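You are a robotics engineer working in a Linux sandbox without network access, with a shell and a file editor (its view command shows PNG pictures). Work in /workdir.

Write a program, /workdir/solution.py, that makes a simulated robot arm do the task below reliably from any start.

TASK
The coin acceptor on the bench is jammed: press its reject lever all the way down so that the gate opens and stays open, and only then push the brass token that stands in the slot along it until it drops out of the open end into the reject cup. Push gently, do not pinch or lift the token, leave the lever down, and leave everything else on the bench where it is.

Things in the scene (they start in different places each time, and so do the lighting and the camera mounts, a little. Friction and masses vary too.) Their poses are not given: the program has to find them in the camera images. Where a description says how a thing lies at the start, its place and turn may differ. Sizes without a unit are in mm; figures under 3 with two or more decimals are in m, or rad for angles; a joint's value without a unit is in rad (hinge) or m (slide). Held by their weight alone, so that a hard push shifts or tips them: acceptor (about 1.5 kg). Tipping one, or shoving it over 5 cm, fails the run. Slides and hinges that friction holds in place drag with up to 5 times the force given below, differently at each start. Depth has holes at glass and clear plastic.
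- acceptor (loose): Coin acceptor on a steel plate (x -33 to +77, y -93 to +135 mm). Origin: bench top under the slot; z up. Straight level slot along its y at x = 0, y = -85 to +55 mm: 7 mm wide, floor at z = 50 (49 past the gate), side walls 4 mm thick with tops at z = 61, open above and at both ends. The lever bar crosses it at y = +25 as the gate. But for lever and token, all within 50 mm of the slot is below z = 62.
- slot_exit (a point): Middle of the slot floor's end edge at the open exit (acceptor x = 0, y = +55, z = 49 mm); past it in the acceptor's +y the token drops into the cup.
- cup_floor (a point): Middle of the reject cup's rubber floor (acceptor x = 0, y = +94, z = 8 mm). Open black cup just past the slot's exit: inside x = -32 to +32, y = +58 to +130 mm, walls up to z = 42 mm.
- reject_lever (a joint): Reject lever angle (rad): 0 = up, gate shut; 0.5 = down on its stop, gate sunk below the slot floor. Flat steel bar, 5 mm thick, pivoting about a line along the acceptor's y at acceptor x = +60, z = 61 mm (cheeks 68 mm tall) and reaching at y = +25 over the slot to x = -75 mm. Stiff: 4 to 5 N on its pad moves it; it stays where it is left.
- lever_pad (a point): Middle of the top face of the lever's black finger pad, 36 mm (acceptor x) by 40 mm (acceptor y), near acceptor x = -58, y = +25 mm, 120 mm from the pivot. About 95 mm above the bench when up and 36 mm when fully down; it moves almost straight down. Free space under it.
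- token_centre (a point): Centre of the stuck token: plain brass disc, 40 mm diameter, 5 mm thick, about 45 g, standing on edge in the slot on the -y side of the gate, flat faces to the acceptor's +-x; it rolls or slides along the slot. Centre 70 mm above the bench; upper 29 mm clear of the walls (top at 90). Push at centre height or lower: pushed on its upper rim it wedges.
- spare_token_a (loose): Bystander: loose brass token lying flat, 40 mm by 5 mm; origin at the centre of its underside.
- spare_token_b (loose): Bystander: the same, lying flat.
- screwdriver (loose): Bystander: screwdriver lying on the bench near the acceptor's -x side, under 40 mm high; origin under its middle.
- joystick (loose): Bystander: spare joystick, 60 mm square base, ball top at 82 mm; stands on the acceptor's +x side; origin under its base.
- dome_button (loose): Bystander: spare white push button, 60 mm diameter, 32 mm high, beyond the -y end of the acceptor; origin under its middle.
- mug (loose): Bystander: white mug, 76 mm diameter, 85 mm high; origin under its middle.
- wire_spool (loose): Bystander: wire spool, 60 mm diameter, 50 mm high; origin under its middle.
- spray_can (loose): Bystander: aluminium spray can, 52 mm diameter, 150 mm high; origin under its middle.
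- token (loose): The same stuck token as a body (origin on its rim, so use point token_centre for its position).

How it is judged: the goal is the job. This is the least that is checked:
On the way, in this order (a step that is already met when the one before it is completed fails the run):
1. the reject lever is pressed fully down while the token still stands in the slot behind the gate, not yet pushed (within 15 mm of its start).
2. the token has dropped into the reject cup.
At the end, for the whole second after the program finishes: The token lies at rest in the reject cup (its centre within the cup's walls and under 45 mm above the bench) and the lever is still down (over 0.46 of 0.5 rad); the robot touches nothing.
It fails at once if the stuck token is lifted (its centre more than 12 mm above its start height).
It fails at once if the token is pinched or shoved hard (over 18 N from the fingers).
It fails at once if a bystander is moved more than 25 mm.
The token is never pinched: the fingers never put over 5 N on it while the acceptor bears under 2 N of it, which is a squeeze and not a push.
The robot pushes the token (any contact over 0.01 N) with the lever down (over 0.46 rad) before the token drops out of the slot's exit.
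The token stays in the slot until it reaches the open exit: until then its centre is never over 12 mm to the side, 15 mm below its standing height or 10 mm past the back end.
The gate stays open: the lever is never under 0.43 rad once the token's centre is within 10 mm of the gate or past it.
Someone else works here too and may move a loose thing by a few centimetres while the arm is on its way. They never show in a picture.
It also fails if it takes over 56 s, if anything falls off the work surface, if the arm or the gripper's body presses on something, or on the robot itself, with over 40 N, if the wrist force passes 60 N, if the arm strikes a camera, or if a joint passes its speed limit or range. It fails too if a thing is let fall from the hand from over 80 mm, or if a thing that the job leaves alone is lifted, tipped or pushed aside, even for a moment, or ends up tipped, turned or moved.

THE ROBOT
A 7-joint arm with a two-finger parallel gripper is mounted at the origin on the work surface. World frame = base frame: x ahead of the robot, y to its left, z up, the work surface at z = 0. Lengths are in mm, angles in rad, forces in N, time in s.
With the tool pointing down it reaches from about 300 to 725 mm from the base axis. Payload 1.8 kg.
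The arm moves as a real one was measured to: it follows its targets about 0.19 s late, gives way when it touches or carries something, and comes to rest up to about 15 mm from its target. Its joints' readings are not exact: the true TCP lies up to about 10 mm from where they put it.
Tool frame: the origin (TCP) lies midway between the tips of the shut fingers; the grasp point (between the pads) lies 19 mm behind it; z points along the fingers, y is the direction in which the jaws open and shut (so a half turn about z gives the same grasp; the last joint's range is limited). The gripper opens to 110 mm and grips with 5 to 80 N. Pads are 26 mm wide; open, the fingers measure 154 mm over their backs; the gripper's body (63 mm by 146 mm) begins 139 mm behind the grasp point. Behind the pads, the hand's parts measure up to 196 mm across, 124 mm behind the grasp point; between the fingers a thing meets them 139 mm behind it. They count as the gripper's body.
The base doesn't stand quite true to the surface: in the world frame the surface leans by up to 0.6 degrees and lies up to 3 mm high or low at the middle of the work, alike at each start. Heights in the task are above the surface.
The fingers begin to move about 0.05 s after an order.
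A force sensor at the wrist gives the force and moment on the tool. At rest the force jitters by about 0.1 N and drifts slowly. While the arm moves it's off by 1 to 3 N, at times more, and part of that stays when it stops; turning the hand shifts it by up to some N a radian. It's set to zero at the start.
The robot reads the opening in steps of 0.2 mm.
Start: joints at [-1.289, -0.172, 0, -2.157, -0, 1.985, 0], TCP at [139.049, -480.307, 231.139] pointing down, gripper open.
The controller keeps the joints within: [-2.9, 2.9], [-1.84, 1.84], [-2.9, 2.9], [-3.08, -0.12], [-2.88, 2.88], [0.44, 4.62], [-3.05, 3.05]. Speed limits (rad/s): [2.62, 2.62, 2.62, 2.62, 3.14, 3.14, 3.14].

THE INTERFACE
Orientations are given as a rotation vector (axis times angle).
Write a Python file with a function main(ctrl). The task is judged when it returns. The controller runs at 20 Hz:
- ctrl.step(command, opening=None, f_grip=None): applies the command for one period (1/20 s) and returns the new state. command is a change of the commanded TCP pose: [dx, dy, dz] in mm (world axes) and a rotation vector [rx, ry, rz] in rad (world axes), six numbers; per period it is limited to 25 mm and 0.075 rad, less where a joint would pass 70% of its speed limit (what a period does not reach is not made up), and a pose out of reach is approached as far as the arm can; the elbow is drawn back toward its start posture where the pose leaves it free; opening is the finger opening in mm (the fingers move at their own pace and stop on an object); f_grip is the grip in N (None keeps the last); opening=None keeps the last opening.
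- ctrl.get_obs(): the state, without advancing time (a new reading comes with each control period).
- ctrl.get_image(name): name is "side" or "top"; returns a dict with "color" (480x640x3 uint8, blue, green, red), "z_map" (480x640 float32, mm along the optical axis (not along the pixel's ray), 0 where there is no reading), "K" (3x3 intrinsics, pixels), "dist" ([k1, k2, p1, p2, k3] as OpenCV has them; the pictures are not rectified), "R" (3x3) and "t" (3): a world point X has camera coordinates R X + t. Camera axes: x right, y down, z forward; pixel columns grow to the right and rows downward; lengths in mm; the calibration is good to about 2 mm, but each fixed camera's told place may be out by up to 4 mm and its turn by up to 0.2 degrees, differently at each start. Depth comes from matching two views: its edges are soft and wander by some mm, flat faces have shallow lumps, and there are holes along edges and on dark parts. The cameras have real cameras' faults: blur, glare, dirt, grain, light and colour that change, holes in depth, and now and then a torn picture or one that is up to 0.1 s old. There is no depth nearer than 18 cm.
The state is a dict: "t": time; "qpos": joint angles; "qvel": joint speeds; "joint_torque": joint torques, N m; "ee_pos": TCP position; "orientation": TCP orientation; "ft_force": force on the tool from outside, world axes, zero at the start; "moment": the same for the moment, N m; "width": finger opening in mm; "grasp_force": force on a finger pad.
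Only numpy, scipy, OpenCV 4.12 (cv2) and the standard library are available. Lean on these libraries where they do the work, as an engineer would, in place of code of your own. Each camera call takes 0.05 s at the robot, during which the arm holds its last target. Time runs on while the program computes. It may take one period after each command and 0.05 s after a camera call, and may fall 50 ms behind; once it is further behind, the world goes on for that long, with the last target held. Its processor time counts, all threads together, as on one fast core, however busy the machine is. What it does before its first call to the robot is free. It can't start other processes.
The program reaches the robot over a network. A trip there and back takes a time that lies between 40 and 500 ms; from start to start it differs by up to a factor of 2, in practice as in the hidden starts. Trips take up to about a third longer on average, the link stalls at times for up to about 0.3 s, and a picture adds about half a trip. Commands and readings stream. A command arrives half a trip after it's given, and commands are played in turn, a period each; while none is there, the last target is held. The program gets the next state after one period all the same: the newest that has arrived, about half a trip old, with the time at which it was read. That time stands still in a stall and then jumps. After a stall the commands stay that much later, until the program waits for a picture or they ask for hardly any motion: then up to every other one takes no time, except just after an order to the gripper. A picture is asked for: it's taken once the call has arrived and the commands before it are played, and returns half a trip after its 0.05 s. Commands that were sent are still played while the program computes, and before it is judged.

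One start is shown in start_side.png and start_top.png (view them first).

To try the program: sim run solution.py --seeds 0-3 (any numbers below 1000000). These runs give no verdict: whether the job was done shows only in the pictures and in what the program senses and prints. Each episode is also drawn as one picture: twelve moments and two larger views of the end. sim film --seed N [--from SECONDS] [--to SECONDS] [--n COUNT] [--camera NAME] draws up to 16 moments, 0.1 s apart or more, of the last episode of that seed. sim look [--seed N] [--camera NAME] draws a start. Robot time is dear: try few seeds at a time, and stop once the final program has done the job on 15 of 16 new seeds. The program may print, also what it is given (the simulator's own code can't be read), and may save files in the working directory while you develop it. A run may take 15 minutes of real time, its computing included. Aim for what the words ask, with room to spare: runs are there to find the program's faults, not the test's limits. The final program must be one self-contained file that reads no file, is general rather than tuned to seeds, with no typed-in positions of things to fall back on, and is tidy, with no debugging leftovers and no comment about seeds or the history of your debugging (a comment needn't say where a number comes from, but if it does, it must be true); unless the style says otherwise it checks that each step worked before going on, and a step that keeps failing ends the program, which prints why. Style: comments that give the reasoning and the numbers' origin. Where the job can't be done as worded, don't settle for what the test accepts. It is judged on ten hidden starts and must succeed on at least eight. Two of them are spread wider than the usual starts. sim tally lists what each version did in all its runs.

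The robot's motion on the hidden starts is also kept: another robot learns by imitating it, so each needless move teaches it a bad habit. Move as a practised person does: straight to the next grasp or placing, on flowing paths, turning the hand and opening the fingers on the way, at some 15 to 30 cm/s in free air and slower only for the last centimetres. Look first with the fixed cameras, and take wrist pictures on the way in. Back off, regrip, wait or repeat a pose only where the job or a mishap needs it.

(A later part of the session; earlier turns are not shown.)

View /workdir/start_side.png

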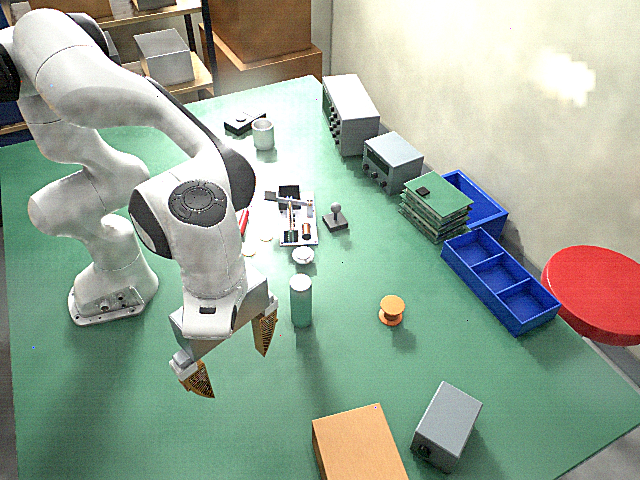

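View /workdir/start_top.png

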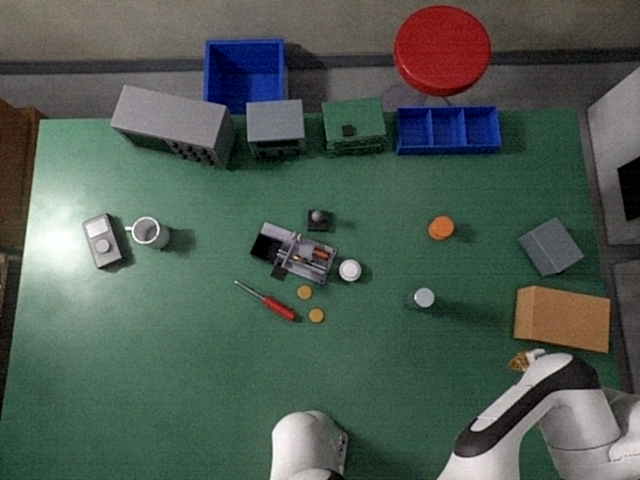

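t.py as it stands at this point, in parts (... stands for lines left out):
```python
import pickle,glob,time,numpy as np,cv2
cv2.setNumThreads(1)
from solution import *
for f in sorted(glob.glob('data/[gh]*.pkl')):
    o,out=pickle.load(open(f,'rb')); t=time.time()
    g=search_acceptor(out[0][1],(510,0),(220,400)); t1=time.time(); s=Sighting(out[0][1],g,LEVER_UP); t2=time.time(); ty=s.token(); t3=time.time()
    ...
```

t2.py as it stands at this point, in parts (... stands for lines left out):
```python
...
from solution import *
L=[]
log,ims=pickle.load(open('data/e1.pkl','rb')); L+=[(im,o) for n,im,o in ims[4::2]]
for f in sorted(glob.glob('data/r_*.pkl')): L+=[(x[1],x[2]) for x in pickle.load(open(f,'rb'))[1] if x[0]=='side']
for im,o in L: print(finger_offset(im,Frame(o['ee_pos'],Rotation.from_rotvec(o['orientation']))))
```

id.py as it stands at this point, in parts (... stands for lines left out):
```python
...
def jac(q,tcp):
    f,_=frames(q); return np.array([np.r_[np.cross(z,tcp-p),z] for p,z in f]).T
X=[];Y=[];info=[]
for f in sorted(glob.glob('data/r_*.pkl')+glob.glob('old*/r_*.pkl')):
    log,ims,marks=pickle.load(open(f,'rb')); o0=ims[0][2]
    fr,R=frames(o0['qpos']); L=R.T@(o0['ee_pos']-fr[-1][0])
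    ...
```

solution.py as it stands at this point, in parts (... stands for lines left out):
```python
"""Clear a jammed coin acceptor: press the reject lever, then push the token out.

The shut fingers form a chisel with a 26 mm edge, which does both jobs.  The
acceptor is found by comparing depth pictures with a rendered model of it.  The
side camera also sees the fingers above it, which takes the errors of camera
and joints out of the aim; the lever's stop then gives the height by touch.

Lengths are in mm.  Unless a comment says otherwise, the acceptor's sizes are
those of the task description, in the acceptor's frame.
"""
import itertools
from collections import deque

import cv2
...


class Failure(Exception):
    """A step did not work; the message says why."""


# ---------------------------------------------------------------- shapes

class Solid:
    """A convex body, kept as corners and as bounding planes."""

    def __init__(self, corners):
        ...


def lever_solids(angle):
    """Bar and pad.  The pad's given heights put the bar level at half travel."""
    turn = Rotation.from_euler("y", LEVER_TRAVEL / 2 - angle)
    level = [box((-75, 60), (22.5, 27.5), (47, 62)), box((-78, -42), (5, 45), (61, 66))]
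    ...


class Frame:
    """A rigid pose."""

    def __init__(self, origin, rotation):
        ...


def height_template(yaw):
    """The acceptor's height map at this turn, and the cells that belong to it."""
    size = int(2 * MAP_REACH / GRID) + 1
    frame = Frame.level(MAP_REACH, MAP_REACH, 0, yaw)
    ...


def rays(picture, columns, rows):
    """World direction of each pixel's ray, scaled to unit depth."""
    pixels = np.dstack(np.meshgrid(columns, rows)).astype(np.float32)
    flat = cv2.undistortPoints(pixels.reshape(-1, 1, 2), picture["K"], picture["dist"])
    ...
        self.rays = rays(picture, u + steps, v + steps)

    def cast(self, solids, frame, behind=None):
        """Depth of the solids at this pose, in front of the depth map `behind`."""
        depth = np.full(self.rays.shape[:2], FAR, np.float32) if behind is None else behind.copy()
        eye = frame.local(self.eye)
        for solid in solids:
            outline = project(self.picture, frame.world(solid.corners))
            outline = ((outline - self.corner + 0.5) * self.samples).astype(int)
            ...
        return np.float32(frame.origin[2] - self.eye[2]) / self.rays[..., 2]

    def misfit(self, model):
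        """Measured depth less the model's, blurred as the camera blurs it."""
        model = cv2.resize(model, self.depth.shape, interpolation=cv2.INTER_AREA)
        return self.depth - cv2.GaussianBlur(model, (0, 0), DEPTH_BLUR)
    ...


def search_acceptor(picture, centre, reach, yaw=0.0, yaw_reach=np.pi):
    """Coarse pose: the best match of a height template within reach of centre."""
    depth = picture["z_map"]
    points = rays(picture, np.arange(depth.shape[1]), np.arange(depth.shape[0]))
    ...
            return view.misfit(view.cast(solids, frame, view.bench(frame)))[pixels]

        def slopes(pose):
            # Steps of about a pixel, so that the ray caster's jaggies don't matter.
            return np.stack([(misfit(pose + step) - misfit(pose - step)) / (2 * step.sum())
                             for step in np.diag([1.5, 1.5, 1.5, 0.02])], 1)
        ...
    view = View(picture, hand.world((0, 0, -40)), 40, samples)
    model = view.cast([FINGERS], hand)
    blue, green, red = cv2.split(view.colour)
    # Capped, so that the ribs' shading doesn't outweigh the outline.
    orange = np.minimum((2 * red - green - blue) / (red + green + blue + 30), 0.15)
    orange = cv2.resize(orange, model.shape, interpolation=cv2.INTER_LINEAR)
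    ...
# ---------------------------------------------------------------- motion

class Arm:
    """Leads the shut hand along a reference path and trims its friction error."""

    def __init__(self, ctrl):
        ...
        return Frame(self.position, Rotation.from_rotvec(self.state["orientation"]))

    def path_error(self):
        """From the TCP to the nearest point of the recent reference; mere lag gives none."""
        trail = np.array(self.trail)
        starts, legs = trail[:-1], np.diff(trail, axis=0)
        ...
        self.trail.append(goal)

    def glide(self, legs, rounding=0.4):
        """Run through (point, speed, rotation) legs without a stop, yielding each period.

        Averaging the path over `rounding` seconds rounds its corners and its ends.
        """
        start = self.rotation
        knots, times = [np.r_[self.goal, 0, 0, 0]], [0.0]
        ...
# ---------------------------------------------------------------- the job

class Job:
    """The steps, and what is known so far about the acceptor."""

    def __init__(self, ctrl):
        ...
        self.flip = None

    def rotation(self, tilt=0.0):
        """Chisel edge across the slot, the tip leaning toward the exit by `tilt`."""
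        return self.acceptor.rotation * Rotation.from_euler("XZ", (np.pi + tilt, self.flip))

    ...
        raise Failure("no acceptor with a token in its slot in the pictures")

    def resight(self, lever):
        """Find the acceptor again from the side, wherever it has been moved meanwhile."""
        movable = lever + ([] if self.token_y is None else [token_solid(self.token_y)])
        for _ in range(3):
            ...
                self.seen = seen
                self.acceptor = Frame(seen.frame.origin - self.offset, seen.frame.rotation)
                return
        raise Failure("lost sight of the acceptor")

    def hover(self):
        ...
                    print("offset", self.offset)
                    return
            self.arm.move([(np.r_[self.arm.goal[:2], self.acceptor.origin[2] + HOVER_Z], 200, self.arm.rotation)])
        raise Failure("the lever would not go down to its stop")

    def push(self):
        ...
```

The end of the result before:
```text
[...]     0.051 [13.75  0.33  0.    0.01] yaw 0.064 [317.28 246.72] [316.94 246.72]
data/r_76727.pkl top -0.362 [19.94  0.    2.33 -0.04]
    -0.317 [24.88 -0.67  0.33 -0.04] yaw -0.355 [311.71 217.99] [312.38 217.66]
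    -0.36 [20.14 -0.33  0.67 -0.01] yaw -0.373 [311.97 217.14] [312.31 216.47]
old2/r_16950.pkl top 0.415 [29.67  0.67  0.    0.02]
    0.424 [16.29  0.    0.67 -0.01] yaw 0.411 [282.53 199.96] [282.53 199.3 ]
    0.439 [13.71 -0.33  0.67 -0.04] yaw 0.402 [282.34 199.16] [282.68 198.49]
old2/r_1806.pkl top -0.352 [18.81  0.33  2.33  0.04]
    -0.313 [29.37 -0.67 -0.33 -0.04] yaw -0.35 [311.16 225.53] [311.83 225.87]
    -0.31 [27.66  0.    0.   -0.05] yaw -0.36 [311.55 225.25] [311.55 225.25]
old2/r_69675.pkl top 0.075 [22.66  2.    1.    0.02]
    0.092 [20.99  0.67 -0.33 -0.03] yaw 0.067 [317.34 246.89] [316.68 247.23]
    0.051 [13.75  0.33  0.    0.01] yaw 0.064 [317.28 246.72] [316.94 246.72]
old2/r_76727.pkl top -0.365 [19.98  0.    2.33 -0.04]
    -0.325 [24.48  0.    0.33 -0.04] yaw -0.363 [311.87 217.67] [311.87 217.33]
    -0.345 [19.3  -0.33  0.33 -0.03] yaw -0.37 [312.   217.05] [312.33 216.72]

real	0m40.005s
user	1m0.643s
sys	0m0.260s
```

```bash
cd /workdir; cat > solution.py <<'E'
"""Clear a jammed coin acceptor: press the reject lever, then push the token out.

The shut fingers form a chisel with a 26 mm edge, which does both jobs.  The
acceptor is found by comparing depth pictures with a rendered model of it.  Once
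the arm is over it the top camera is blocked, but the side camera sees acceptor
and fingers together, which takes the camera's and the joints' errors out of the
aim.  The one direction that camera judges badly, along its line of sight, is
fixed by touch at the lever's stop.

Lengths are in mm.  Unless a comment says otherwise, the acceptor's sizes are
those of the task description, in the acceptor's frame.
"""
import itertools
from collections import deque

import cv2
import numpy as np
from scipy.optimize import least_squares
from scipy.sparse import csr_matrix
from scipy.spatial import ConvexHull
from scipy.spatial.transform import Rotation

cv2.setNumThreads(1)  # all threads' time is charged, so more of them gain nothing

DT = 0.05
TRIES = 3
UP = np.array([0.0, 0.0, 1.0])

PIVOT = np.array([60.0, 0.0, 61.0])
LEVER_TRAVEL = 0.5
LEVER_Y = 25.0
EXIT_Y = 55.0
TOKEN_RADIUS = 20.0
TOKEN_Z = 70.0

# The pad overhangs the plate's edge (x = -33).  Pressing its inner part keeps
# the chisel's outer corner at the pad's middle, so a stiff lever can't tip it.
PRESS_X = -47.0
HOVER_Z = 130.0    # 30 over the raised pad: more than the arm's errors
TOUCH_Z = 95.0     # the raised pad
STROKE = 51.0      # TCP travel from touch to stop, measured (49 to 53)
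STOP_Z = 39.5      # TCP height at the stop, measured by then touching the slot's walls
PUSH_Z = 67.0      # over the walls (61) and under the token's centre (70)
# The fingers' backs slope by 0.5 rad at the tip.  Tilted by that much, the leading
# back stands upright and meets the token at centre height, not on its upper rim.
PUSH_TILT = 0.52
RUN_UP = 24.0      # gap behind the token, in which the arm's height settles
PUSH_LIMIT = 7.0   # N: above the sensor's 3 N error in motion, far below the 18 N allowed
PRESS_LIMIT = 42.0  # N: the stiffest lever takes 29 N at the pad's inner edge; 60 N is allowed


class Failure(Exception):
    """A step did not work; the message says why."""


# ---------------------------------------------------------------- shapes

class Solid:
    """A convex body, kept as corners and as bounding planes."""

    def __init__(self, corners):
        self.corners = np.array(corners, float)
        self.planes = np.unique(ConvexHull(self.corners).equations.round(5), axis=0)


class Frame:
    """A rigid pose."""

    def __init__(self, origin, rotation):
        self.origin, self.rotation = np.array(origin, float), rotation
        self.axes = rotation.as_matrix()

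    @classmethod
    def level(cls, x, y, z, yaw):
        return cls((x, y, z), Rotation.from_rotvec(yaw * UP))

    @property
    def yaw(self):
        return np.arctan2(self.axes[1, 0], self.axes[0, 0])

    def world(self, points):
        return np.asarray(points, float) @ self.axes.T + self.origin

    def local(self, points):
        return (np.asarray(points, float) - self.origin) @ self.axes


def box(xs, ys, zs):
    return np.array(list(itertools.product(xs, ys, zs)), float)


def octagon(radius):
    """Corners of an octagon with the area of a circle of this radius."""
    angles = (np.arange(8) + 0.5) * np.pi / 4
    return 1.05 * radius * np.c_[np.cos(angles), np.sin(angles)]


def lever_solids(angle):
    """Bar and pad.  The pad's given heights put the bar level at half travel."""
    turn = Rotation.from_euler("y", LEVER_TRAVEL / 2 - angle)
    level = [box((-75, 60), (22.5, 27.5), (47, 62)), box((-78, -42), (5, 45), (61, 66))]
    return [Solid(turn.apply(part - PIVOT) + PIVOT) for part in level]


def token_solid(y):
    return Solid([(x, y + u, TOKEN_Z + v) for u, v in octagon(TOKEN_RADIUS) for x in (-2.5, 2.5)])


# The coil, the bracket, the cheeks' footprint and the thicknesses of plate, bar
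# and cup were measured in depth pictures.
COIL = Solid([(44 + u, y, 22 + v) for u, v in octagon(11) for y in (-78, -31)])
BODY = [COIL] + [Solid(corners) for corners in (
    box((-33, 77), (-93, 135), (0, 6)),        # plate
    box((-7.5, -3.5), (-85, 55), (0, 61)),     # slot walls
    box((3.5, 7.5), (-85, 55), (0, 61)),
    box((-3.5, 3.5), (-85, 55), (0, 50)),      # slot floor
    box((-21, 21), (-83, -78), (0, 54)),       # end bracket
    box((53, 67), (13, 37), (0, 68)),          # pivot cheeks
    box((-35, -32), (55, 133), (0, 42)),       # cup walls
    box((32, 35), (55, 133), (0, 42)),
    box((-32, 32), (55, 58), (0, 42)),
    box((-32, 32), (130, 133), (0, 42)),
)]
CUP_INSIDE = Solid(box((-30, 30), (60, 128), (36, 44)))  # its mouth, as seen from above
LEVER_ANGLES = np.linspace(0, 0.6, 13)
LEVERS = [lever_solids(angle) for angle in LEVER_ANGLES]
LEVER_UP, LEVER_DOWN = lever_solids(0), lever_solids(LEVER_TRAVEL)

# The shut fingers in the tool frame, from (distance behind the tip, half
# thickness) measured in a close picture.  PALM encloses the hand behind them.
FINGERS = Solid([(x, side * half, -back) for x in (-13, 13) for side in (-1, 1)
                 for back, half in ((0, 2), (22, 14), (42, 23), (62, 30), (82, 35), (117, 38))])
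PALM = [Solid(box((-16, 16), (-43, 43), (-158, -117))),
        Solid(box((-32, 32), (-73, 73), (-400, -158)))]


# ---------------------------------------------------------------- vision

WORK_AREA = (510, 0), (220, 400)  # middle and half size of what the arm reaches ahead of it
GRID = 5.0           # cell of the height maps, about two pixels
MAP_REACH = 150.0    # holds the whole acceptor at any turn
DEPTH_BLUR = 1.8     # px, fitted to the cameras' depth pictures
DEPTH_SCATTER = 8.0  # about twice the typical misfit of a good fit
GOOD_FIT = 0.8       # share of agreeing pixels: about 0.9 or more in good fits
BRASS = 0.08         # a token in the slot scores 0.1 to 0.4, an empty slot under 0.05
FAR = 1e5


def height_template(yaw):
    """The acceptor's height map at this turn, and the cells that belong to it."""
    size = int(2 * MAP_REACH / GRID) + 1
    frame = Frame.level(MAP_REACH, MAP_REACH, 0, yaw)

    def fill(image, corners, value):
        cells = np.round(16 * frame.world(corners)[:, 1::-1] / GRID).astype(np.int32)
        cv2.fillConvexPoly(image, cv2.convexHull(cells), float(value), shift=4)

    heights, area = np.zeros((2, size, size), np.float32)
    for solid in sorted(BODY + LEVER_UP, key=lambda s: s.corners[:, 2].max()):
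        fill(heights, solid.corners, np.sort(solid.corners[:, 2])[-4:].mean())
    fill(area, box((-90, 85), (-95, 145), (0,)), 1)
    return heights, area


TEMPLATES = {yaw: height_template(yaw) for yaw in np.radians(np.arange(-180, 180, 7.5))}


def project(picture, points):
    turn = cv2.Rodrigues(picture["R"])[0]
    points = np.array(points, float).reshape(-1, 3)
    return cv2.projectPoints(points, turn, picture["t"], picture["K"], picture["dist"])[0][:, 0]


def rays(picture, columns, rows):
    """World direction of each pixel's ray, scaled to unit depth."""
    pixels = np.dstack(np.meshgrid(columns, rows)).astype(np.float32)
    flat = cv2.undistortPoints(pixels.reshape(-1, 1, 2), picture["K"], picture["dist"])
    unit = np.dstack([flat.reshape(pixels.shape), np.ones(pixels.shape[:2])])
    return (unit @ picture["R"]).astype(np.float32)


class View:
    """The square of a picture around a world point, with `samples` rays per pixel side."""

    def __init__(self, picture, centre, half, samples=1):
        self.picture, self.samples = picture, samples
        self.eye = -picture["R"].T @ picture["t"]
        middle = np.round(project(picture, centre)[0]).astype(int)
        self.corner = np.clip(middle - half, 0, np.array(picture["z_map"].shape[::-1]) - 2 * half)
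        u, v = self.corner
        self.depth = picture["z_map"][v:v + 2 * half, u:u + 2 * half]
        steps = (np.arange(2 * half * samples) + 0.5) / samples - 0.5
        self.rays = rays(picture, u + steps, v + steps)
        colour = np.float32(picture["color"][v:v + 2 * half, u:u + 2 * half])
        self.colour = cv2.resize(colour, self.rays.shape[:2], interpolation=cv2.INTER_LINEAR)

    def cast(self, solids, frame, behind=None, faces=None):
        """Depth of the solids at this pose, in front of the depth map `behind`.

        `faces`, if given, is filled with a number for the face that each ray meets.
        """
        depth = np.full(self.rays.shape[:2], FAR, np.float32) if behind is None else behind.copy()
        eye, first_face = frame.local(self.eye), 1
        for solid in solids:
            outline = project(self.picture, frame.world(solid.corners))
            outline = ((outline - self.corner + 0.5) * self.samples).astype(int)
            (u0, v0), (u1, v1) = np.maximum([outline.min(0) - 1, outline.max(0) + 2], 0)
            patch = depth[v0:v1, u0:u1]
            normals, offsets = solid.planes[:, :3], solid.planes[:, 3]
            slope = np.float32(normals @ frame.axes.T) @ self.rays[v0:v1, u0:u1].reshape(-1, 3).T
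            hit = np.float32(-normals @ eye - offsets)[:, None] / np.where(slope == 0, 1e-9, slope)
            # A ray meets a convex body if it enters its last plane before leaving its first.
            entries = np.where(slope < 0, hit, 0)
            enter = entries.max(0).reshape(patch.shape)
            leave = np.where(slope >= 0, hit, FAR).min(0).reshape(patch.shape)
            nearer = (enter < leave) & (enter < patch)
            patch[nearer] = enter[nearer]
            if faces is not None:
                faces[v0:v1, u0:u1][nearer] = first_face + entries[:, nearer.ravel()].argmax(0)
                first_face += len(normals)
        return depth

    def bench(self, frame):
        return np.float32(frame.origin[2] - self.eye[2]) / self.rays[..., 2]

    def covered(self, solids, frame, margin):
        """The rays within `margin` pixels of the solids."""
        inside = np.uint8(self.cast(solids, frame) < FAR)
        return cv2.dilate(inside, np.ones((2 * margin * self.samples + 1,) * 2)) > 0

    def across(self, pixels, depth):
        """The world shift, across the line of sight, that moves a thing by these pixels."""
        return np.append(np.multiply(pixels, depth / self.picture["K"][0, 0]), 0) @ self.picture["R"]


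def search_acceptor(picture, centre, reach, yaw=0.0, yaw_reach=np.pi):
    """Coarse pose: the best match of a height template within reach of centre."""
    depth = picture["z_map"]
    points = rays(picture, np.arange(depth.shape[1]), np.arange(depth.shape[0]))
    points = (points * depth[..., None])[depth > 0] - picture["R"].T @ picture["t"]
    low = np.array(centre) - reach - MAP_REACH
    shape = (2 * (np.array(reach) + MAP_REACH) / GRID + 1).astype(int)
    cells = np.round((points[:, :2] - low) / GRID).astype(int)
    # Anything well above the raised pad is the arm or clutter and says nothing.
    keep = (cells >= 0).all(1) & (cells < shape).all(1) & (points[:, 2] < 112)
    heights = np.full(shape, -FAR, np.float32)
    np.maximum.at(heights, tuple(cells[keep].T), points[keep, 2])
    seen = np.float32(heights > -FAR)
    heights *= seen

    # Score: the squared height that the template explains less the squared misfit,
    # over the cells seen.  A bare squared misfit would favour places not seen at all.
    matches = []
    for turn, (template, area) in TEMPLATES.items():
        if np.cos(turn - yaw) >= np.cos(yaw_reach):
            score = (2 * cv2.matchTemplate(heights, template, cv2.TM_CCORR)
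                     - cv2.matchTemplate(seen, template ** 2, cv2.TM_CCORR)
                     - 0.5 * cv2.matchTemplate(heights ** 2, area, cv2.TM_CCORR))
            _, peak, _, (j, i) = cv2.minMaxLoc(score)
            matches.append((peak, i, j, turn))
    _, i, j, turn = max(matches)
    return Frame.level(*(low + MAP_REACH + GRID * np.array([i, j])), 0, turn)


class Sighting:
    """The acceptor as one picture shows it, fitted to the depth from a guess of its pose."""

    HALF = 58  # px: holds the acceptor from either camera

    def __init__(self, picture, guess, movable, hand):
        self.centre, self.solids, self.hand = guess.world((0, 20, 40)), BODY + movable, hand
        view = self.view = View(picture, self.centre, self.HALF)
        self.hidden = view.covered([FINGERS] + PALM, hand, 4)
        self.pixels = (view.depth > 0) & ~self.hidden & view.covered(self.solids, guess, 3)
        self.frame, self.agreement = guess, 0.0
        if self.pixels.sum() < 500:  # a clear view has some 4000
            return

        def misfit(pose):
            frame = Frame.level(*pose)
            return self.misfit(view.cast(self.solids, frame, view.bench(frame)))

        def slopes(pose):
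            # Steps that span a pixel, so that the ray caster's jaggies don't matter.
            return np.stack([(misfit(pose + step) - misfit(pose - step)) / (2 * step.sum())
                             for step in np.diag([1.5, 1.5, 1.5, 0.02])], 1)

        fit = least_squares(misfit, [*guess.origin, guess.yaw], slopes, loss="soft_l1",
                            f_scale=DEPTH_SCATTER / 2, x_scale=[1, 1, 1, 0.015], max_nfev=5)
        self.frame = Frame.level(*fit.x)
        self.agreement = np.mean(np.abs(fit.fun) < 2 * DEPTH_SCATTER)

    def misfit(self, model):
        """Measured depth less the model's, blurred as the camera blurs it."""
        return (self.view.depth - cv2.GaussianBlur(model, (0, 0), DEPTH_BLUR))[self.pixels]

    def likeliest(self, fixed, candidates):
        """Index of the list of solids that, added to the fixed ones, fits the depth best."""
        base = self.view.cast(fixed, self.frame, self.view.bench(self.frame))
        misfits = (self.misfit(self.view.cast(solids, self.frame, base)) for solids in candidates)
        return np.argmin([np.log1p((m / DEPTH_SCATTER) ** 2).sum() for m in misfits])

    def lever_angle(self):
        return LEVER_ANGLES[self.likeliest(BODY, LEVERS)]

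    def brass(self):
        """How yellow each pixel is, leaving out the orange fingers and the copper coil."""
        blue, green, red = cv2.split(self.view.colour)
        yellow = (np.minimum(red, green) - blue) / (np.maximum(red, green) + 20)
        others = self.hidden | self.view.covered([COIL], self.frame, 1)
        return np.where(others, 0, yellow - np.median(yellow[self.pixels]))

    def token_y(self):
        """Where the token stands in the slot, or None.  It's too thin for depth alone."""
        ys = np.arange(-76.0, EXIT_Y + 2, 2.0)
        face = [(u, v) for u in range(-19, 20, 3) for v in range(-5, 20, 3)
                if np.hypot(u, v) < TOKEN_RADIUS]
        points = [[(0, y + u, TOKEN_Z + v) for u, v in face] for y in ys]
        pixels = project(self.view.picture, self.frame.world(points)) - self.view.corner
        pixels = np.float32(pixels).reshape(len(ys), -1, 2)
        scores = cv2.remap(self.brass(), pixels, None, cv2.INTER_LINEAR).mean(1)
        y, score = ys[scores.argmax()], scores.max() - np.median(scores)
        self.dbg = (y, round(float(score), 3))
        if score < BRASS:
            return None
        # Past the gate, a token in the cup can lie on the same rays; depth tells them apart.
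        if y > LEVER_Y and self.likeliest(BODY + LEVER_DOWN, [[], [token_solid(y)]]) == 0:
            return None
        return y

    def token_in_cup(self):
        """Whether a patch of bright brass shows in the black cup."""
        mouth = self.view.covered([CUP_INSIDE], self.frame, 0)
        bright = self.view.colour[..., 2] > np.median(self.view.colour[mouth, 2]) + 25
        self.dbg2 = np.sum(mouth & bright & (self.brass() > 0.15))
        return np.sum(mouth & bright & (self.brass() > 0.15)) >= 6

    def sharpen(self):
        """Correct the pose by the colour picture, in which the fingers were found too.

        Depth's wandering edges leave up to about a pixel and 0.04 rad.  At the
        true pose each face of the model is most nearly of one colour, in any light.
        """
        view = View(self.view.picture, self.centre, self.HALF, samples=2)
        used = view.covered(self.solids, self.frame, 2)
        used &= ~view.covered([FINGERS] + PALM, self.hand, 4)
        shade = np.sqrt(view.colour)  # so that glare doesn't outweigh the rest
        shifts = list(itertools.product(np.arange(-3, 4) * 0.4, repeat=2))
        middle = (np.array(used.shape) - 1) / 2
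        shifted = np.stack([cv2.getRectSubPix(shade, used.shape, tuple(middle + 2 * np.array(s)))[used]
                            for s in shifts], 1).reshape(used.sum(), -1)
        squares = np.einsum("ij,ij->j", shifted, shifted, dtype=float)
        options = []
        for turn in np.arange(-3, 4) * 0.016:
            faces = np.zeros(used.shape, int)
            frame = Frame.level(*self.frame.origin, self.frame.yaw + turn)
            view.cast(self.solids, frame, view.bench(frame), faces)
            member = csr_matrix((np.ones(used.sum(), np.float32), (faces[used], np.arange(used.sum()))))
            sizes = np.maximum(member.getnnz(1), 1)[:, None]
            spread = (squares - ((member @ shifted) ** 2 / sizes).sum(0)).reshape(-1, 3).sum(1)
            options.append((spread.min(), shifts[spread.argmin()], frame.yaw))
        _, shift, yaw = min(options)
        print("sharpen", np.round(shift, 1), round(yaw, 3))
        depth = (view.picture["R"] @ self.centre + view.picture["t"])[2]
        self.frame = Frame.level(*(self.frame.origin + view.across(shift, depth)), yaw)


def finger_offset(picture, hand):
    """Where the camera sees the fingers, less where the joints put them, or None.

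    Only the part across the line of sight is found.  It comes from the orange
    fingers' outline in colour, as depth has a lopsided band of holes there.
    """
    samples, reach = 3, 8  # 8 px is about 20 mm: the joints' and the camera's errors together
    view = View(picture, hand.world((0, 0, -40)), 40, samples)
    model = view.cast([FINGERS], hand)
    blue, green, red = cv2.split(view.colour)
    # Capped, so that the ribs' shading doesn't outweigh the outline.
    orange = np.minimum((2 * red - green - blue) / (red + green + blue + 30), 0.15)
    # Positive just inside the outline and negative just outside it.
    inside = np.float32(model < FAR)
    edge = cv2.GaussianBlur(inside, (0, 0), 1) - cv2.GaussianBlur(inside, (0, 0), 1.5 * samples)
    edge[view.covered(PALM, hand, 2)] = 0
    edge = edge[(slice(samples * reach, -samples * reach),) * 2]
    contrast = cv2.matchTemplate(orange, edge, cv2.TM_CCOEFF) / (np.abs(edge).sum() / 2 + 1e-6)
    _, peak, _, place = cv2.minMaxLoc(contrast)
    shift = np.array(place) / samples - reach
    print("contrast", round(peak, 3))
    if peak < 0.04 or np.abs(shift).max() >= reach:  # clear outlines give 0.1 to 0.3
        return None
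    return view.across(shift, np.median(model[model < FAR]))


# ---------------------------------------------------------------- motion

class Arm:
    """Leads the shut hand along a reference path and trims its friction error."""

    TURN_SPEED = 0.7  # rad/s; the tip strays from its path while the hand turns fast

    def __init__(self, ctrl):
        self.ctrl = ctrl
        self.state = ctrl.get_obs()
        self.goal = self.sent = self.position
        self.rotation = self.hand.rotation
        self.trim, self.error = np.zeros(3), np.zeros(3)
        # 0.6 s of reference: more than the arm's lag and a usual network trip together.
        self.trail = deque([self.goal] * 2, maxlen=12)

    @property
    def position(self):
        return np.array(self.state["ee_pos"])

    @property
    def force(self):
        return np.array(self.state["ft_force"])

    @property
    def hand(self):
        return Frame(self.position, Rotation.from_rotvec(self.state["orientation"]))

    def path_error(self):
        """From the TCP to the nearest point of the recent reference; mere lag gives none."""
        trail = np.array(self.trail)
        starts, legs = trail[:-1], np.diff(trail, axis=0)
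        along = ((self.position - starts) * legs).sum(1) / ((legs ** 2).sum(1) + 1e-9)
        errors = starts + np.clip(along, 0, 1)[:, None] * legs - self.position
        return errors[np.argmin(np.linalg.norm(errors, axis=1))]

    def step(self, goal, rotation=None, trim=True):
        """One period.  The trim rests in fast moves, where the error isn't friction's."""
        rotation = self.rotation if rotation is None else rotation
        slow = np.linalg.norm(np.diff(self.trail, axis=0), axis=1).max() < 90 * DT
        error = np.clip(self.path_error(), -6, 6) if trim and slow else 0
        # PI control, with gains low enough for a loop delay of about 0.4 s.
        self.error += 0.5 * (error - self.error)
        self.trim = np.clip(self.trim + 1.8 * DT * self.error, -15, 15)
        target = goal + self.trim + 0.6 * self.error
        turn = (rotation * self.rotation.inv()).as_rotvec()
        self.state = self.ctrl.step(np.r_[target - self.sent, turn], opening=0, f_grip=40)
        self.goal, self.sent, self.rotation = goal, target, rotation
        self.trail.append(goal)

    def glide(self, legs, rounding=0.4):
        """Run through (point, speed, rotation) legs without a stop, yielding each period.

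        Averaging the path over `rounding` seconds rounds its corners and its ends.
        """
        start = self.rotation
        knots, times = [np.r_[self.goal, 0, 0, 0]], [0.0]
        for point, speed, rotation in legs:
            knots.append(np.r_[point, (rotation * start.inv()).as_rotvec()])
            shift, turn = np.linalg.norm((knots[-1] - knots[-2]).reshape(2, 3), axis=1)
            times.append(times[-1] + max(shift / speed, turn / self.TURN_SPEED, DT))
        window = np.hanning(round(rounding / DT) + 3)[1:-1]
        clock = np.arange(DT - rounding, times[-1] + rounding + DT, DT)
        path = [np.convolve(np.interp(clock, times, axis), window / window.sum(), "valid")
                for axis in np.transpose(knots)]
        for pose in np.transpose(path):
            self.step(pose[:3], Rotation.from_rotvec(pose[3:]) * start)
            yield

    def move(self, legs, rounding=0.4):
        for _ in self.glide(legs, rounding):
            pass

    def catch_up(self, speed):
        """Hold the reference, for a second at most, until the lagging arm is this slow."""
        for _ in range(20):
            before, then = self.position, self.state["t"]
            self.step(self.goal, trim=False)
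            if np.linalg.norm(self.position - before) < speed * (self.state["t"] - then):
                return

    def look(self, camera):
        picture = self.ctrl.get_image(camera)
        self.state = self.ctrl.get_obs()
        return picture


# ---------------------------------------------------------------- the job

class Job:
    """The steps, and what is known so far about the acceptor."""

    def __init__(self, ctrl):
        self.arm = Arm(ctrl)
        self.seen = None           # the latest good sighting
        self.offset = np.zeros(3)  # the fingers as the side camera sees them, less the joints' TCP
        self.token_y = None
        self.drag = 0.0            # force that keeps the lever moving
        self.flip = 0.0            # which half turn of the chisel is used

    @property
    def acceptor(self):
        """The acceptor's pose in the joints' terms: what the hand aims at."""
        return Frame(self.seen.frame.origin - self.offset, self.seen.frame.rotation)

    def rotation(self, tilt=0.0):
        """Chisel edge across the slot, the tip leaning toward the exit by `tilt`."""
        return self.acceptor.rotation * Rotation.from_euler("XZ", (np.pi + tilt, self.flip))

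    def note_token(self):
        """Keep the rearmost place seen behind the gate: starting too far back does no harm."""
        y = self.seen.token_y()
        print("token", self.seen.dbg)
        if y is not None and y < LEVER_Y and (self.token_y is None or y < self.token_y):
            self.token_y = y

    def survey(self):
        """Find the acceptor while the arm is still out of the way."""
        for camera in ("top", "top", "side", "top"):
            picture = self.arm.look(camera)
            seen = Sighting(picture, search_acceptor(picture, *WORK_AREA), LEVER_UP, self.arm.hand)
            print("top", seen.frame.origin.round(1), round(seen.frame.yaw, 3), round(seen.agreement, 2))
            if seen.agreement > GOOD_FIT:
                self.seen = seen
                self.note_token()
                # This half turn keeps the last joint in the middle of its range.
                self.flip = 0.0 if abs(seen.frame.yaw) < np.pi / 2 else np.pi
                return
        raise Failure("the acceptor is not in the pictures")

    def resight(self, lever):
        """Find the acceptor again from the side, wherever it has been moved meanwhile."""
        movable = lever + ([] if self.token_y is None else [token_solid(self.token_y)])
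        last = self.seen.frame
        for _ in range(TRIES):
            picture = self.arm.look("side")
            seen = Sighting(picture, last, movable, self.arm.hand)
            # More than the two cameras can disagree by: it has moved, so search afresh.
            if seen.agreement < GOOD_FIT or np.linalg.norm(seen.frame.origin - last.origin) > 15:
                guess = search_acceptor(picture, last.origin[:2], (80, 80), last.yaw, 0.6)
                print("searched", seen.agreement)
                again = Sighting(picture, guess, movable, self.arm.hand)
                seen = max(seen, again, key=lambda s: s.agreement)
            print("side", seen.frame.origin.round(1), round(seen.frame.yaw, 3), round(seen.agreement, 2))
            if seen.agreement > GOOD_FIT:
                self.seen = seen
                return
        raise Failure("lost sight of the acceptor")

    def hover(self):
        """Go over the pad, shutting the fingers on the way, and look at both."""
        arm = self.arm
        above = self.acceptor.world((PRESS_X, LEVER_Y, HOVER_Z))
        legs = [(above, 250, self.rotation())]
        away = (arm.goal - above)[:2]
        if np.linalg.norm(away) > 150:
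            # Stay 50 over the tallest bystander until close to the acceptor.
            brink = above[:2] + 90 * away / np.linalg.norm(away)
            legs.insert(0, (np.r_[brink, 200], 290, self.rotation()))
        arm.move(legs, rounding=0.7)
        arm.catch_up(25)  # a picture may be 0.1 s old, so the fingers must be nearly still
        for _ in range(TRIES):
            self.resight(LEVER_UP)
            offset = finger_offset(self.seen.view.picture, arm.hand)
            print("offset", offset)
            if offset is not None:
                self.offset = offset
                self.note_token()
                return
        raise Failure("the fingers don't show in the side pictures")

    def press(self):
        """Press the pad down and let go; return the TCP's z at the stop, None if not reached.

        The arm yields by about 2 mm per N, so the command runs well ahead of the
        fingers, and the stop shows as the fingers stalling while the force grows.
        """
        arm, acceptor = self.arm, self.acceptor
        REC.mark("press", acceptor)
        angle = self.seen.lever_angle()
        done = STROKE * angle / LEVER_TRAVEL if angle > 0.12 else 0.0  # left by an earlier try
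        aim, upright, rest = acceptor.world((PRESS_X, LEVER_Y, 0)), self.rotation(), arm.force
        velocity, touch, stop = np.zeros(3), None, None
        readings = deque(maxlen=5)
        # The command's floor leaves room for the lead that the stiffest lever needs.
        while acceptor.local(arm.goal)[2] > -60:
            height, force = acceptor.local(arm.position)[2], arm.force - rest
            if not readings or arm.state["t"] > readings[-1][0]:  # a stalled link repeats itself
                readings.append((arm.state["t"], height))
            if touch is None:
                if height < TOUCH_Z - done - 20:
                    break  # missed the pad
                if force[2] > 3 and height < TOUCH_Z - done + 15:
                    touch = height
                aside = (aim - arm.goal)[:2]
                want = np.r_[np.clip(4 * aside, -150, 150), -50 if np.linalg.norm(aside) < 15 else 0]
            else:
                left = STROKE - done - (touch - height)
                if left > 13:
                    self.drag = max(self.drag, force[2])
                stalled = readings[0][1] - height < 0.7 and force[2] > self.drag + 3
                if left < 9 and (stalled or force[2] > PRESS_LIMIT):
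                    stop = arm.position[2]
                    break
                if left < -15:
                    break  # slipped off the pad
                # Give way sideways, or the fingers would drag the loose acceptor along.
                sideways = force[:2] - np.clip(force[:2], -1, 1)
                want = np.r_[np.clip(2 * sideways, -10, 10), -70 if left > 33 else -25]
            if force[2] > PRESS_LIMIT:
                break
            velocity += 0.35 * (want - velocity)
            turn = Rotation.from_rotvec(0.1 * (upright * arm.rotation.inv()).as_rotvec())
            arm.step(arm.goal + velocity * DT, turn * arm.rotation, trim=touch is None)
        print("touch", touch, "stop", height, "drag", self.drag, force)
        REC.mark("unload", acceptor)
        # Take back the command's lead first, so that the fingers leave the pad upward.
        arm.move([(np.r_[arm.goal[:2], arm.position[2] + 12], 300, arm.rotation)], rounding=0.15)
        return stop

    def open_gate(self):
        for _ in range(TRIES):
            self.hover()
            stop = self.press()
            if stop is not None:
                self.resight(LEVER_DOWN)
                # The stop was felt; the picture, good to about 0.05 rad, confirms it was the lever's.
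                print("lever", self.seen.lever_angle())
                if self.seen.lever_angle() > 0.38:
                    self.seen.sharpen()
                    self.note_token()
                    # Slide the offset along the line of sight until the heights agree.
                    sight = self.seen.frame.world((PRESS_X, LEVER_Y, HOVER_Z)) - self.seen.view.eye
                    self.offset += sight * (self.acceptor.origin[2] + STOP_Z - stop) / sight[2]
                    print("offset", self.offset)
                    return
            clear = np.r_[self.arm.goal[:2], self.acceptor.origin[2] + HOVER_Z]
            self.arm.move([(clear, 200, self.arm.rotation)])
        raise Failure("the lever would not go down to its stop")

    def push(self):
        """Swing in behind the token, sweep the slot to its exit and rise clear."""
        arm, acceptor = self.arm, self.acceptor
        REC.mark("push", acceptor)

        def legs(*rows):
            return [(acceptor.world(point), speed, self.rotation(share * PUSH_TILT))
                    for point, speed, share in rows]

        x, y, z = acceptor.local(arm.goal)
        behind = self.token_y - TOKEN_RADIUS - RUN_UP
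        # Pass over the token's top (90), and finish tilting before coming down.
        path = legs(((x, y - 5, max(z, 80)), 160, 0.2),
                    ((0.7 * x, behind + 15, max(z, 105)), 160, 0.85),
                    ((0, behind - 4, 92), 120, 1),
                    ((0, behind, PUSH_Z), 50, 1),
                    ((0, behind + 15, PUSH_Z), 30, 1),
                    ((0, EXIT_Y, PUSH_Z), 55, 1))
        rest = None
        for _ in arm.glide(path):
            # Turning shifts the sensor's zero, so take it once the hand is tilted and over the slot.
            x, y, z = acceptor.local(arm.position)
            if rest is None and abs(x) < 15 and y < self.token_y and z < 100:
                rest = arm.force
            if rest is not None and np.linalg.norm(arm.force - rest) > PUSH_LIMIT:
                print("The push is blocked; backing off.")
                arm.move(legs(((x, y - 8, z + 5), 200, 1)), rounding=0.15)
                break
        REC.mark("out", acceptor)
        REC.probe(self)
        # Upright and this high, the hand hides neither slot nor cup from the side camera.
        y = acceptor.local(arm.goal)[1]
        arm.move(legs(((0, y, 90), 160, 1), ((0, y - 10, 150), 160, 0)))

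    def clear_token(self):
        if self.token_y is None:
            raise Failure("no token is to be seen in the slot")
        for _ in range(TRIES):
            self.push()
            self.arm.catch_up(40)
            self.token_y = None
            self.resight(LEVER_DOWN)
            print("lever", self.seen.lever_angle())
            if self.seen.lever_angle() < 0.38:
                raise Failure("the lever has come up again")
            self.token_y = self.seen.token_y()
            print("token", self.seen.dbg, self.token_y, self.seen.token_in_cup(), self.seen.dbg2)
            if self.token_y is None:
                if not self.seen.token_in_cup():
                    raise Failure("the token has left the slot, but can't be seen in the cup")
                return
            self.seen.sharpen()
        raise Failure("the token is still in the slot")


def main(ctrl):
    job = Job(ctrl)
    try:
        job.survey()
        job.open_gate()
        job.clear_token()
        print("Done: the lever is down and the token is in the cup.")
    except Failure as reason:
        print("Stopped:", reason)
E
cat > t3.py <<'E'
import pickle,glob,time,numpy as np
from solution import *
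H=lambda o:Frame(o['ee_pos'],Rotation.from_rotvec(o['orientation']))
for f in sorted(glob.glob('data/[gh]*.pkl')):
    o,out=pickle.load(open(f,'rb'))
    for n,im in out[:2]:
        g=search_acceptor(im,*WORK_AREA); s=Sighting(im,g,LEVER_UP,H(o)); print(f,n,g.origin,s.frame.origin.round(1),round(s.frame.yaw,3),round(s.agreement,2),s.token_y(),s.dbg)
for f in sorted(glob.glob('data/r_*.pkl')+glob.glob('old*/r_*.pkl')):
    log,ims,marks=pickle.load(open(f,'rb')); A=Frame.level(*marks[0][2],marks[0][3]); print(f)
    im,o=ims[1][1:3]; res=[]
    for d in [(0,0,0),(15,0,0),(0,20,0),(-40,30,.2),(35,-40,-.3)]:
        G=Frame.level(A.origin[0]+d[0],A.origin[1]+d[1],0,A.yaw+d[2]); s0=Sighting(im,G,LEVER_UP,H(o)); s=Sighting(im,search_acceptor(im,G.origin[:2],(80,80),G.yaw,.6),LEVER_UP,H(o)); res.append((s0.frame.origin[:2].round().tolist(),round(float(s0.agreement),2),s.frame.origin[:2].round().tolist(),round(float(s.agreement),2)))
    print('  ',res)
    for n,im,o,k in ims[2:]:
        t=time.time(); s=Sighting(im,A,LEVER_DOWN,H(o)); t1=time.time(); print('  ',s.token_y(),s.dbg,s.token_in_cup(),s.dbg2,s.lever_angle().round(2),end=' '); t2=time.time(); s.sharpen()
    print(np.diff([t,t1,t2,time.time()]))
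E
OMP_NUM_THREADS=1 python3 t3.py
```

```text
data/g_0_-16950.pkl top [515. 180.   0.] [511.2 177.3  -2.5] 0.417 0.96 -34.0 (np.float64(-34.0), 0.213)
data/g_0_-16950.pkl side [400. 320.   0.] [366.8  46.4 645.5] 3.084 0.0 None (np.float64(-76.0), 0.0)
data/g_1_-38506.pkl top [555. -40.   0.] [550.5 -41.7   0.7] -0.42 0.97 -10.0 (np.float64(-10.0), 0.212)
data/g_1_-38506.pkl side [400. 375.   0.] [334.9 256.7 237.5] -0.124 0.0 None (np.float64(56.0), 0.084)
data/h_1806.pkl top [560.  -5.   0.] [557.2  -8.   -1.1] -0.352 0.97 -16.0 (np.float64(-16.0), 0.161)
data/h_1806.pkl side [345. 255.   0.] [175.  372.3 535.6] 1.498 0.0 None (np.float64(-76.0), 0.0)
data/h_5076.pkl top [535.  15.   0.] [529.3  14.4   6.3] -0.171 0.97 -32.0 (np.float64(-32.0), 0.269)
data/h_5076.pkl side [385. 385.   0.] [ 85.6  27.5 401.3] -1.33 0.0 None (np.float64(-76.0), 0.0)
data/h_64668.pkl top [530.  50.   0.] [527.7  46.1  -1.2] -0.082 0.96 -20.0 (np.float64(-20.0), 0.119)
data/h_64668.pkl side [355. 350.   0.] [ 45.8 584.7 557.9] -0.394 0.0 None (np.float64(-76.0), 0.0)
data/h_69675.pkl top [515. -75.   0.] [513.3 -74.7   3.2] 0.083 0.97 -30.0 (np.float64(-30.0), 0.23)
data/h_69675.pkl side [385. 400.   0.] [201.2 403.5 586.6] 1.25 0.01 None (np.float64(-76.0), 0.0)
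data/h_76727.pkl top [540.  40.   0.] [534.7  37.4  -5.6] -0.366 0.97 -32.0 (np.float64(-32.0), 0.18)
data/h_76727.pkl side [290. 375.   0.] [-132.7  302.8  610.2] 2.898 0.2 None (np.float64(-76.0), 0.0)
data/h_80052.pkl top [560. 125.   0.] [558.6 122.2   1.2] -0.226 0.99 -8.0 (np.float64(-8.0), 0.175)
data/h_80052.pkl side [420. 340.   0.] [ 11.9 412.  471.3] 2.826 0.0 None (np.float64(-76.0), 0.0)
data/r_16950.pkl
   [([518.0, 170.0], 0.9, [517.0, 171.0], 0.9), ([517.0, 170.0], 0.88, [517.0, 171.0], 0.9), ([517.0, 164.0], 0.84, [517.0, 171.0], 0.9), ([495.0, 199.0], 0.58, [517.0, 171.0], 0.9), ([540.0, 127.0], 0.53, [517.0, 171.0], 0.9)]
   -28.0 (np.float64(-28.0), 0.4) False 2 0.5 sharpen [-0.4  0.8] 0.403
   None (np.float64(46.0), 0.031) True 34 0.5 sharpen [-0.4  0.8] 0.404
[0.28401327 0.02674842 0.11658311]
data/r_69675.pkl
   [([513.0, -73.0], 0.93, [513.0, -73.0], 0.93), ([512.0, -73.0], 0.93, [513.0, -73.0], 0.93), ([513.0, -74.0], 0.94, [513.0, -73.0], 0.93), ([518.0, -72.0], 0.76, [513.0, -73.0], 0.93), ([537.0, -115.0], 0.43, [513.0, -73.0], 0.93)]
   -32.0 (np.float64(-32.0), 0.339) False 0 0.5 sharpen [0.  0.4] 0.081
   None (np.float64(-20.0), 0.028) True 30 0.5 sharpen [-0.4 -0.4] 0.07
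[0.25761294 0.02542877 0.11812329]
data/r_76727.pkl
   [([534.0, 37.0], 0.88, [534.0, 37.0], 0.89), ([534.0, 37.0], 0.89, [534.0, 37.0], 0.89), ([533.0, 38.0], 0.89, [534.0, 37.0], 0.89), ([535.0, 36.0], 0.89, [534.0, 37.0], 0.89), ([580.0, -1.0], 0.49, [534.0, 37.0], 0.89)]
   -34.0 (np.float64(-34.0), 0.32) False 4 0.5 sharpen [-0.4  0.8] -0.375
   None (np.float64(56.0), 0.058) False 1 0.5 sharpen [-0.8  0.8] -0.364
[0.24877667 0.02379966 0.1036787 ]
old/r_16950.pkl
   [([517.0, 171.0], 0.94, [517.0, 171.0], 0.94), ([513.0, 171.0], 0.84, [517.0, 171.0], 0.94), ([517.0, 172.0], 0.92, [517.0, 171.0], 0.94), ([496.0, 199.0], 0.59, [517.0, 171.0], 0.94), ([536.0, 126.0], 0.55, [517.0, 171.0], 0.94)]
   None (np.float64(26.0), 0.043) True 39 0.5 sharpen [0.4 0.8] 0.418
[0.17139816 0.02410483 0.10956788]
old/r_38506.pkl
   [([543.0, -47.0], 0.9, [543.0, -48.0], 0.92), ([544.0, -48.0], 0.92, [543.0, -48.0], 0.92), ([543.0, -46.0], 0.89, [543.0, -48.0], 0.92), ([534.0, -38.0], 0.75, [543.0, -48.0], 0.92), ([582.0, -87.0], 0.55, [543.0, -48.0], 0.92)]
   None (np.float64(56.0), 0.262) True 30 0.5 sharpen [-0.4  0.4] -0.417
[0.15597034 0.0298574  0.10218978]
old2/r_16950.pkl
   [([518.0, 170.0], 0.9, [517.0, 171.0], 0.9), ([517.0, 170.0], 0.88, [517.0, 171.0], 0.9), ([517.0, 164.0], 0.84, [517.0, 171.0], 0.9), ([495.0, 199.0], 0.58, [517.0, 171.0], 0.9), ([540.0, 127.0], 0.53, [517.0, 171.0], 0.9)]
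   -28.0 (np.float64(-28.0), 0.4) False 2 0.5 sharpen [-0.4  0.8] 0.403
   52.0 (np.float64(52.0), 0.205) True 36 0.5 sharpen [-0.8  1.2] 0.427
   48.0 (np.float64(48.0), 0.248) True 33 0.5 sharpen [0.4 1.2] 0.421
   48.0 (np.float64(48.0), 0.227) True 33 0.5 sharpen [0.8 1.2] 0.442
   50.0 (np.float64(50.0), 0.237) True 33 0.5 sharpen [0.4 0.8] 0.433
[0.25772762 0.03229308 0.109761  ]
old2/r_1806.pkl
   [([553.0, -8.0], 0.93, [554.0, -7.0], 0.95), ([553.0, -8.0], 0.93, [554.0, -7.0], 0.95), ([554.0, -7.0], 0.95, [554.0, -7.0], 0.95), ([560.0, -8.0], 0.89, [554.0, -7.0], 0.95), ([591.0, -46.0], 0.51, [554.0, -7.0], 0.95)]
   -16.0 (np.float64(-16.0), 0.257) False 5 0.5 sharpen [-0.8  0.4] -0.335
   None (np.float64(56.0), 0.036) True 23 0.5 sharpen [-0.8 -0.4] -0.365
   56.0 (np.float64(56.0), 0.094) True 25 0.5 sharpen [-0.4  0. ] -0.367
   None (np.float64(56.0), 0.033) True 22 0.5 sharpen [-0.8  0.4] -0.358
   None (np.float64(56.0), 0.067) True 22 0.5 sharpen [-0.8 -0.4] -0.362
[0.16224957 0.02491093 0.10899901]
old2/r_69675.pkl
   [([513.0, -73.0], 0.93, [513.0, -73.0], 0.93), ([512.0, -73.0], 0.93, [513.0, -73.0], 0.93), ([513.0, -74.0], 0.94, [513.0, -73.0], 0.93), ([518.0, -72.0], 0.76, [513.0, -73.0], 0.93), ([537.0, -115.0], 0.43, [513.0, -73.0], 0.93)]
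   -32.0 (np.float64(-32.0), 0.339) False 0 0.5 sharpen [0.  0.4] 0.081
   None (np.float64(-24.0), 0.056) True 30 0.5 sharpen [0.4 0. ] 0.064
   None (np.float64(-24.0), 0.044) True 29 0.5 sharpen [ 0.  -0.4] 0.077
   None (np.float64(-24.0), 0.048) True 33 0.5 sharpen [ 0.  -0.4] 0.069
   None (np.float64(-24.0), 0.054) True 32 0.5 sharpen [0. 0.] 0.077
[0.23863482 0.02670956 0.12687206]
old2/r_76727.pkl
   [([534.0, 38.0], 0.87, [533.0, 39.0], 0.89), ([532.0, 38.0], 0.9, [533.0, 39.0], 0.89), ([533.0, 39.0], 0.89, [533.0, 39.0], 0.89), ([538.0, 35.0], 0.85, [533.0, 39.0], 0.89), ([577.0, 5.0], 0.48, [533.0, 39.0], 0.89)]
   -32.0 (np.float64(-32.0), 0.246) False 5 0.45 sharpen [-0.4  0.4] -0.366
   None (np.float64(56.0), 0.186) True 28 0.5 sharpen [-0.4  0.8] -0.379
   None (np.float64(56.0), 0.154) True 20 0.5 sharpen [-0.4  0.4] -0.373
   None (np.float64(56.0), 0.158) True 23 0.5 sharpen [-0.4  0.8] -0.37
   None (np.float64(56.0), 0.262) True 24 0.5 sharpen [-0.4  0.4] -0.361
[0.24882817 0.04876113 0.10142756]
```

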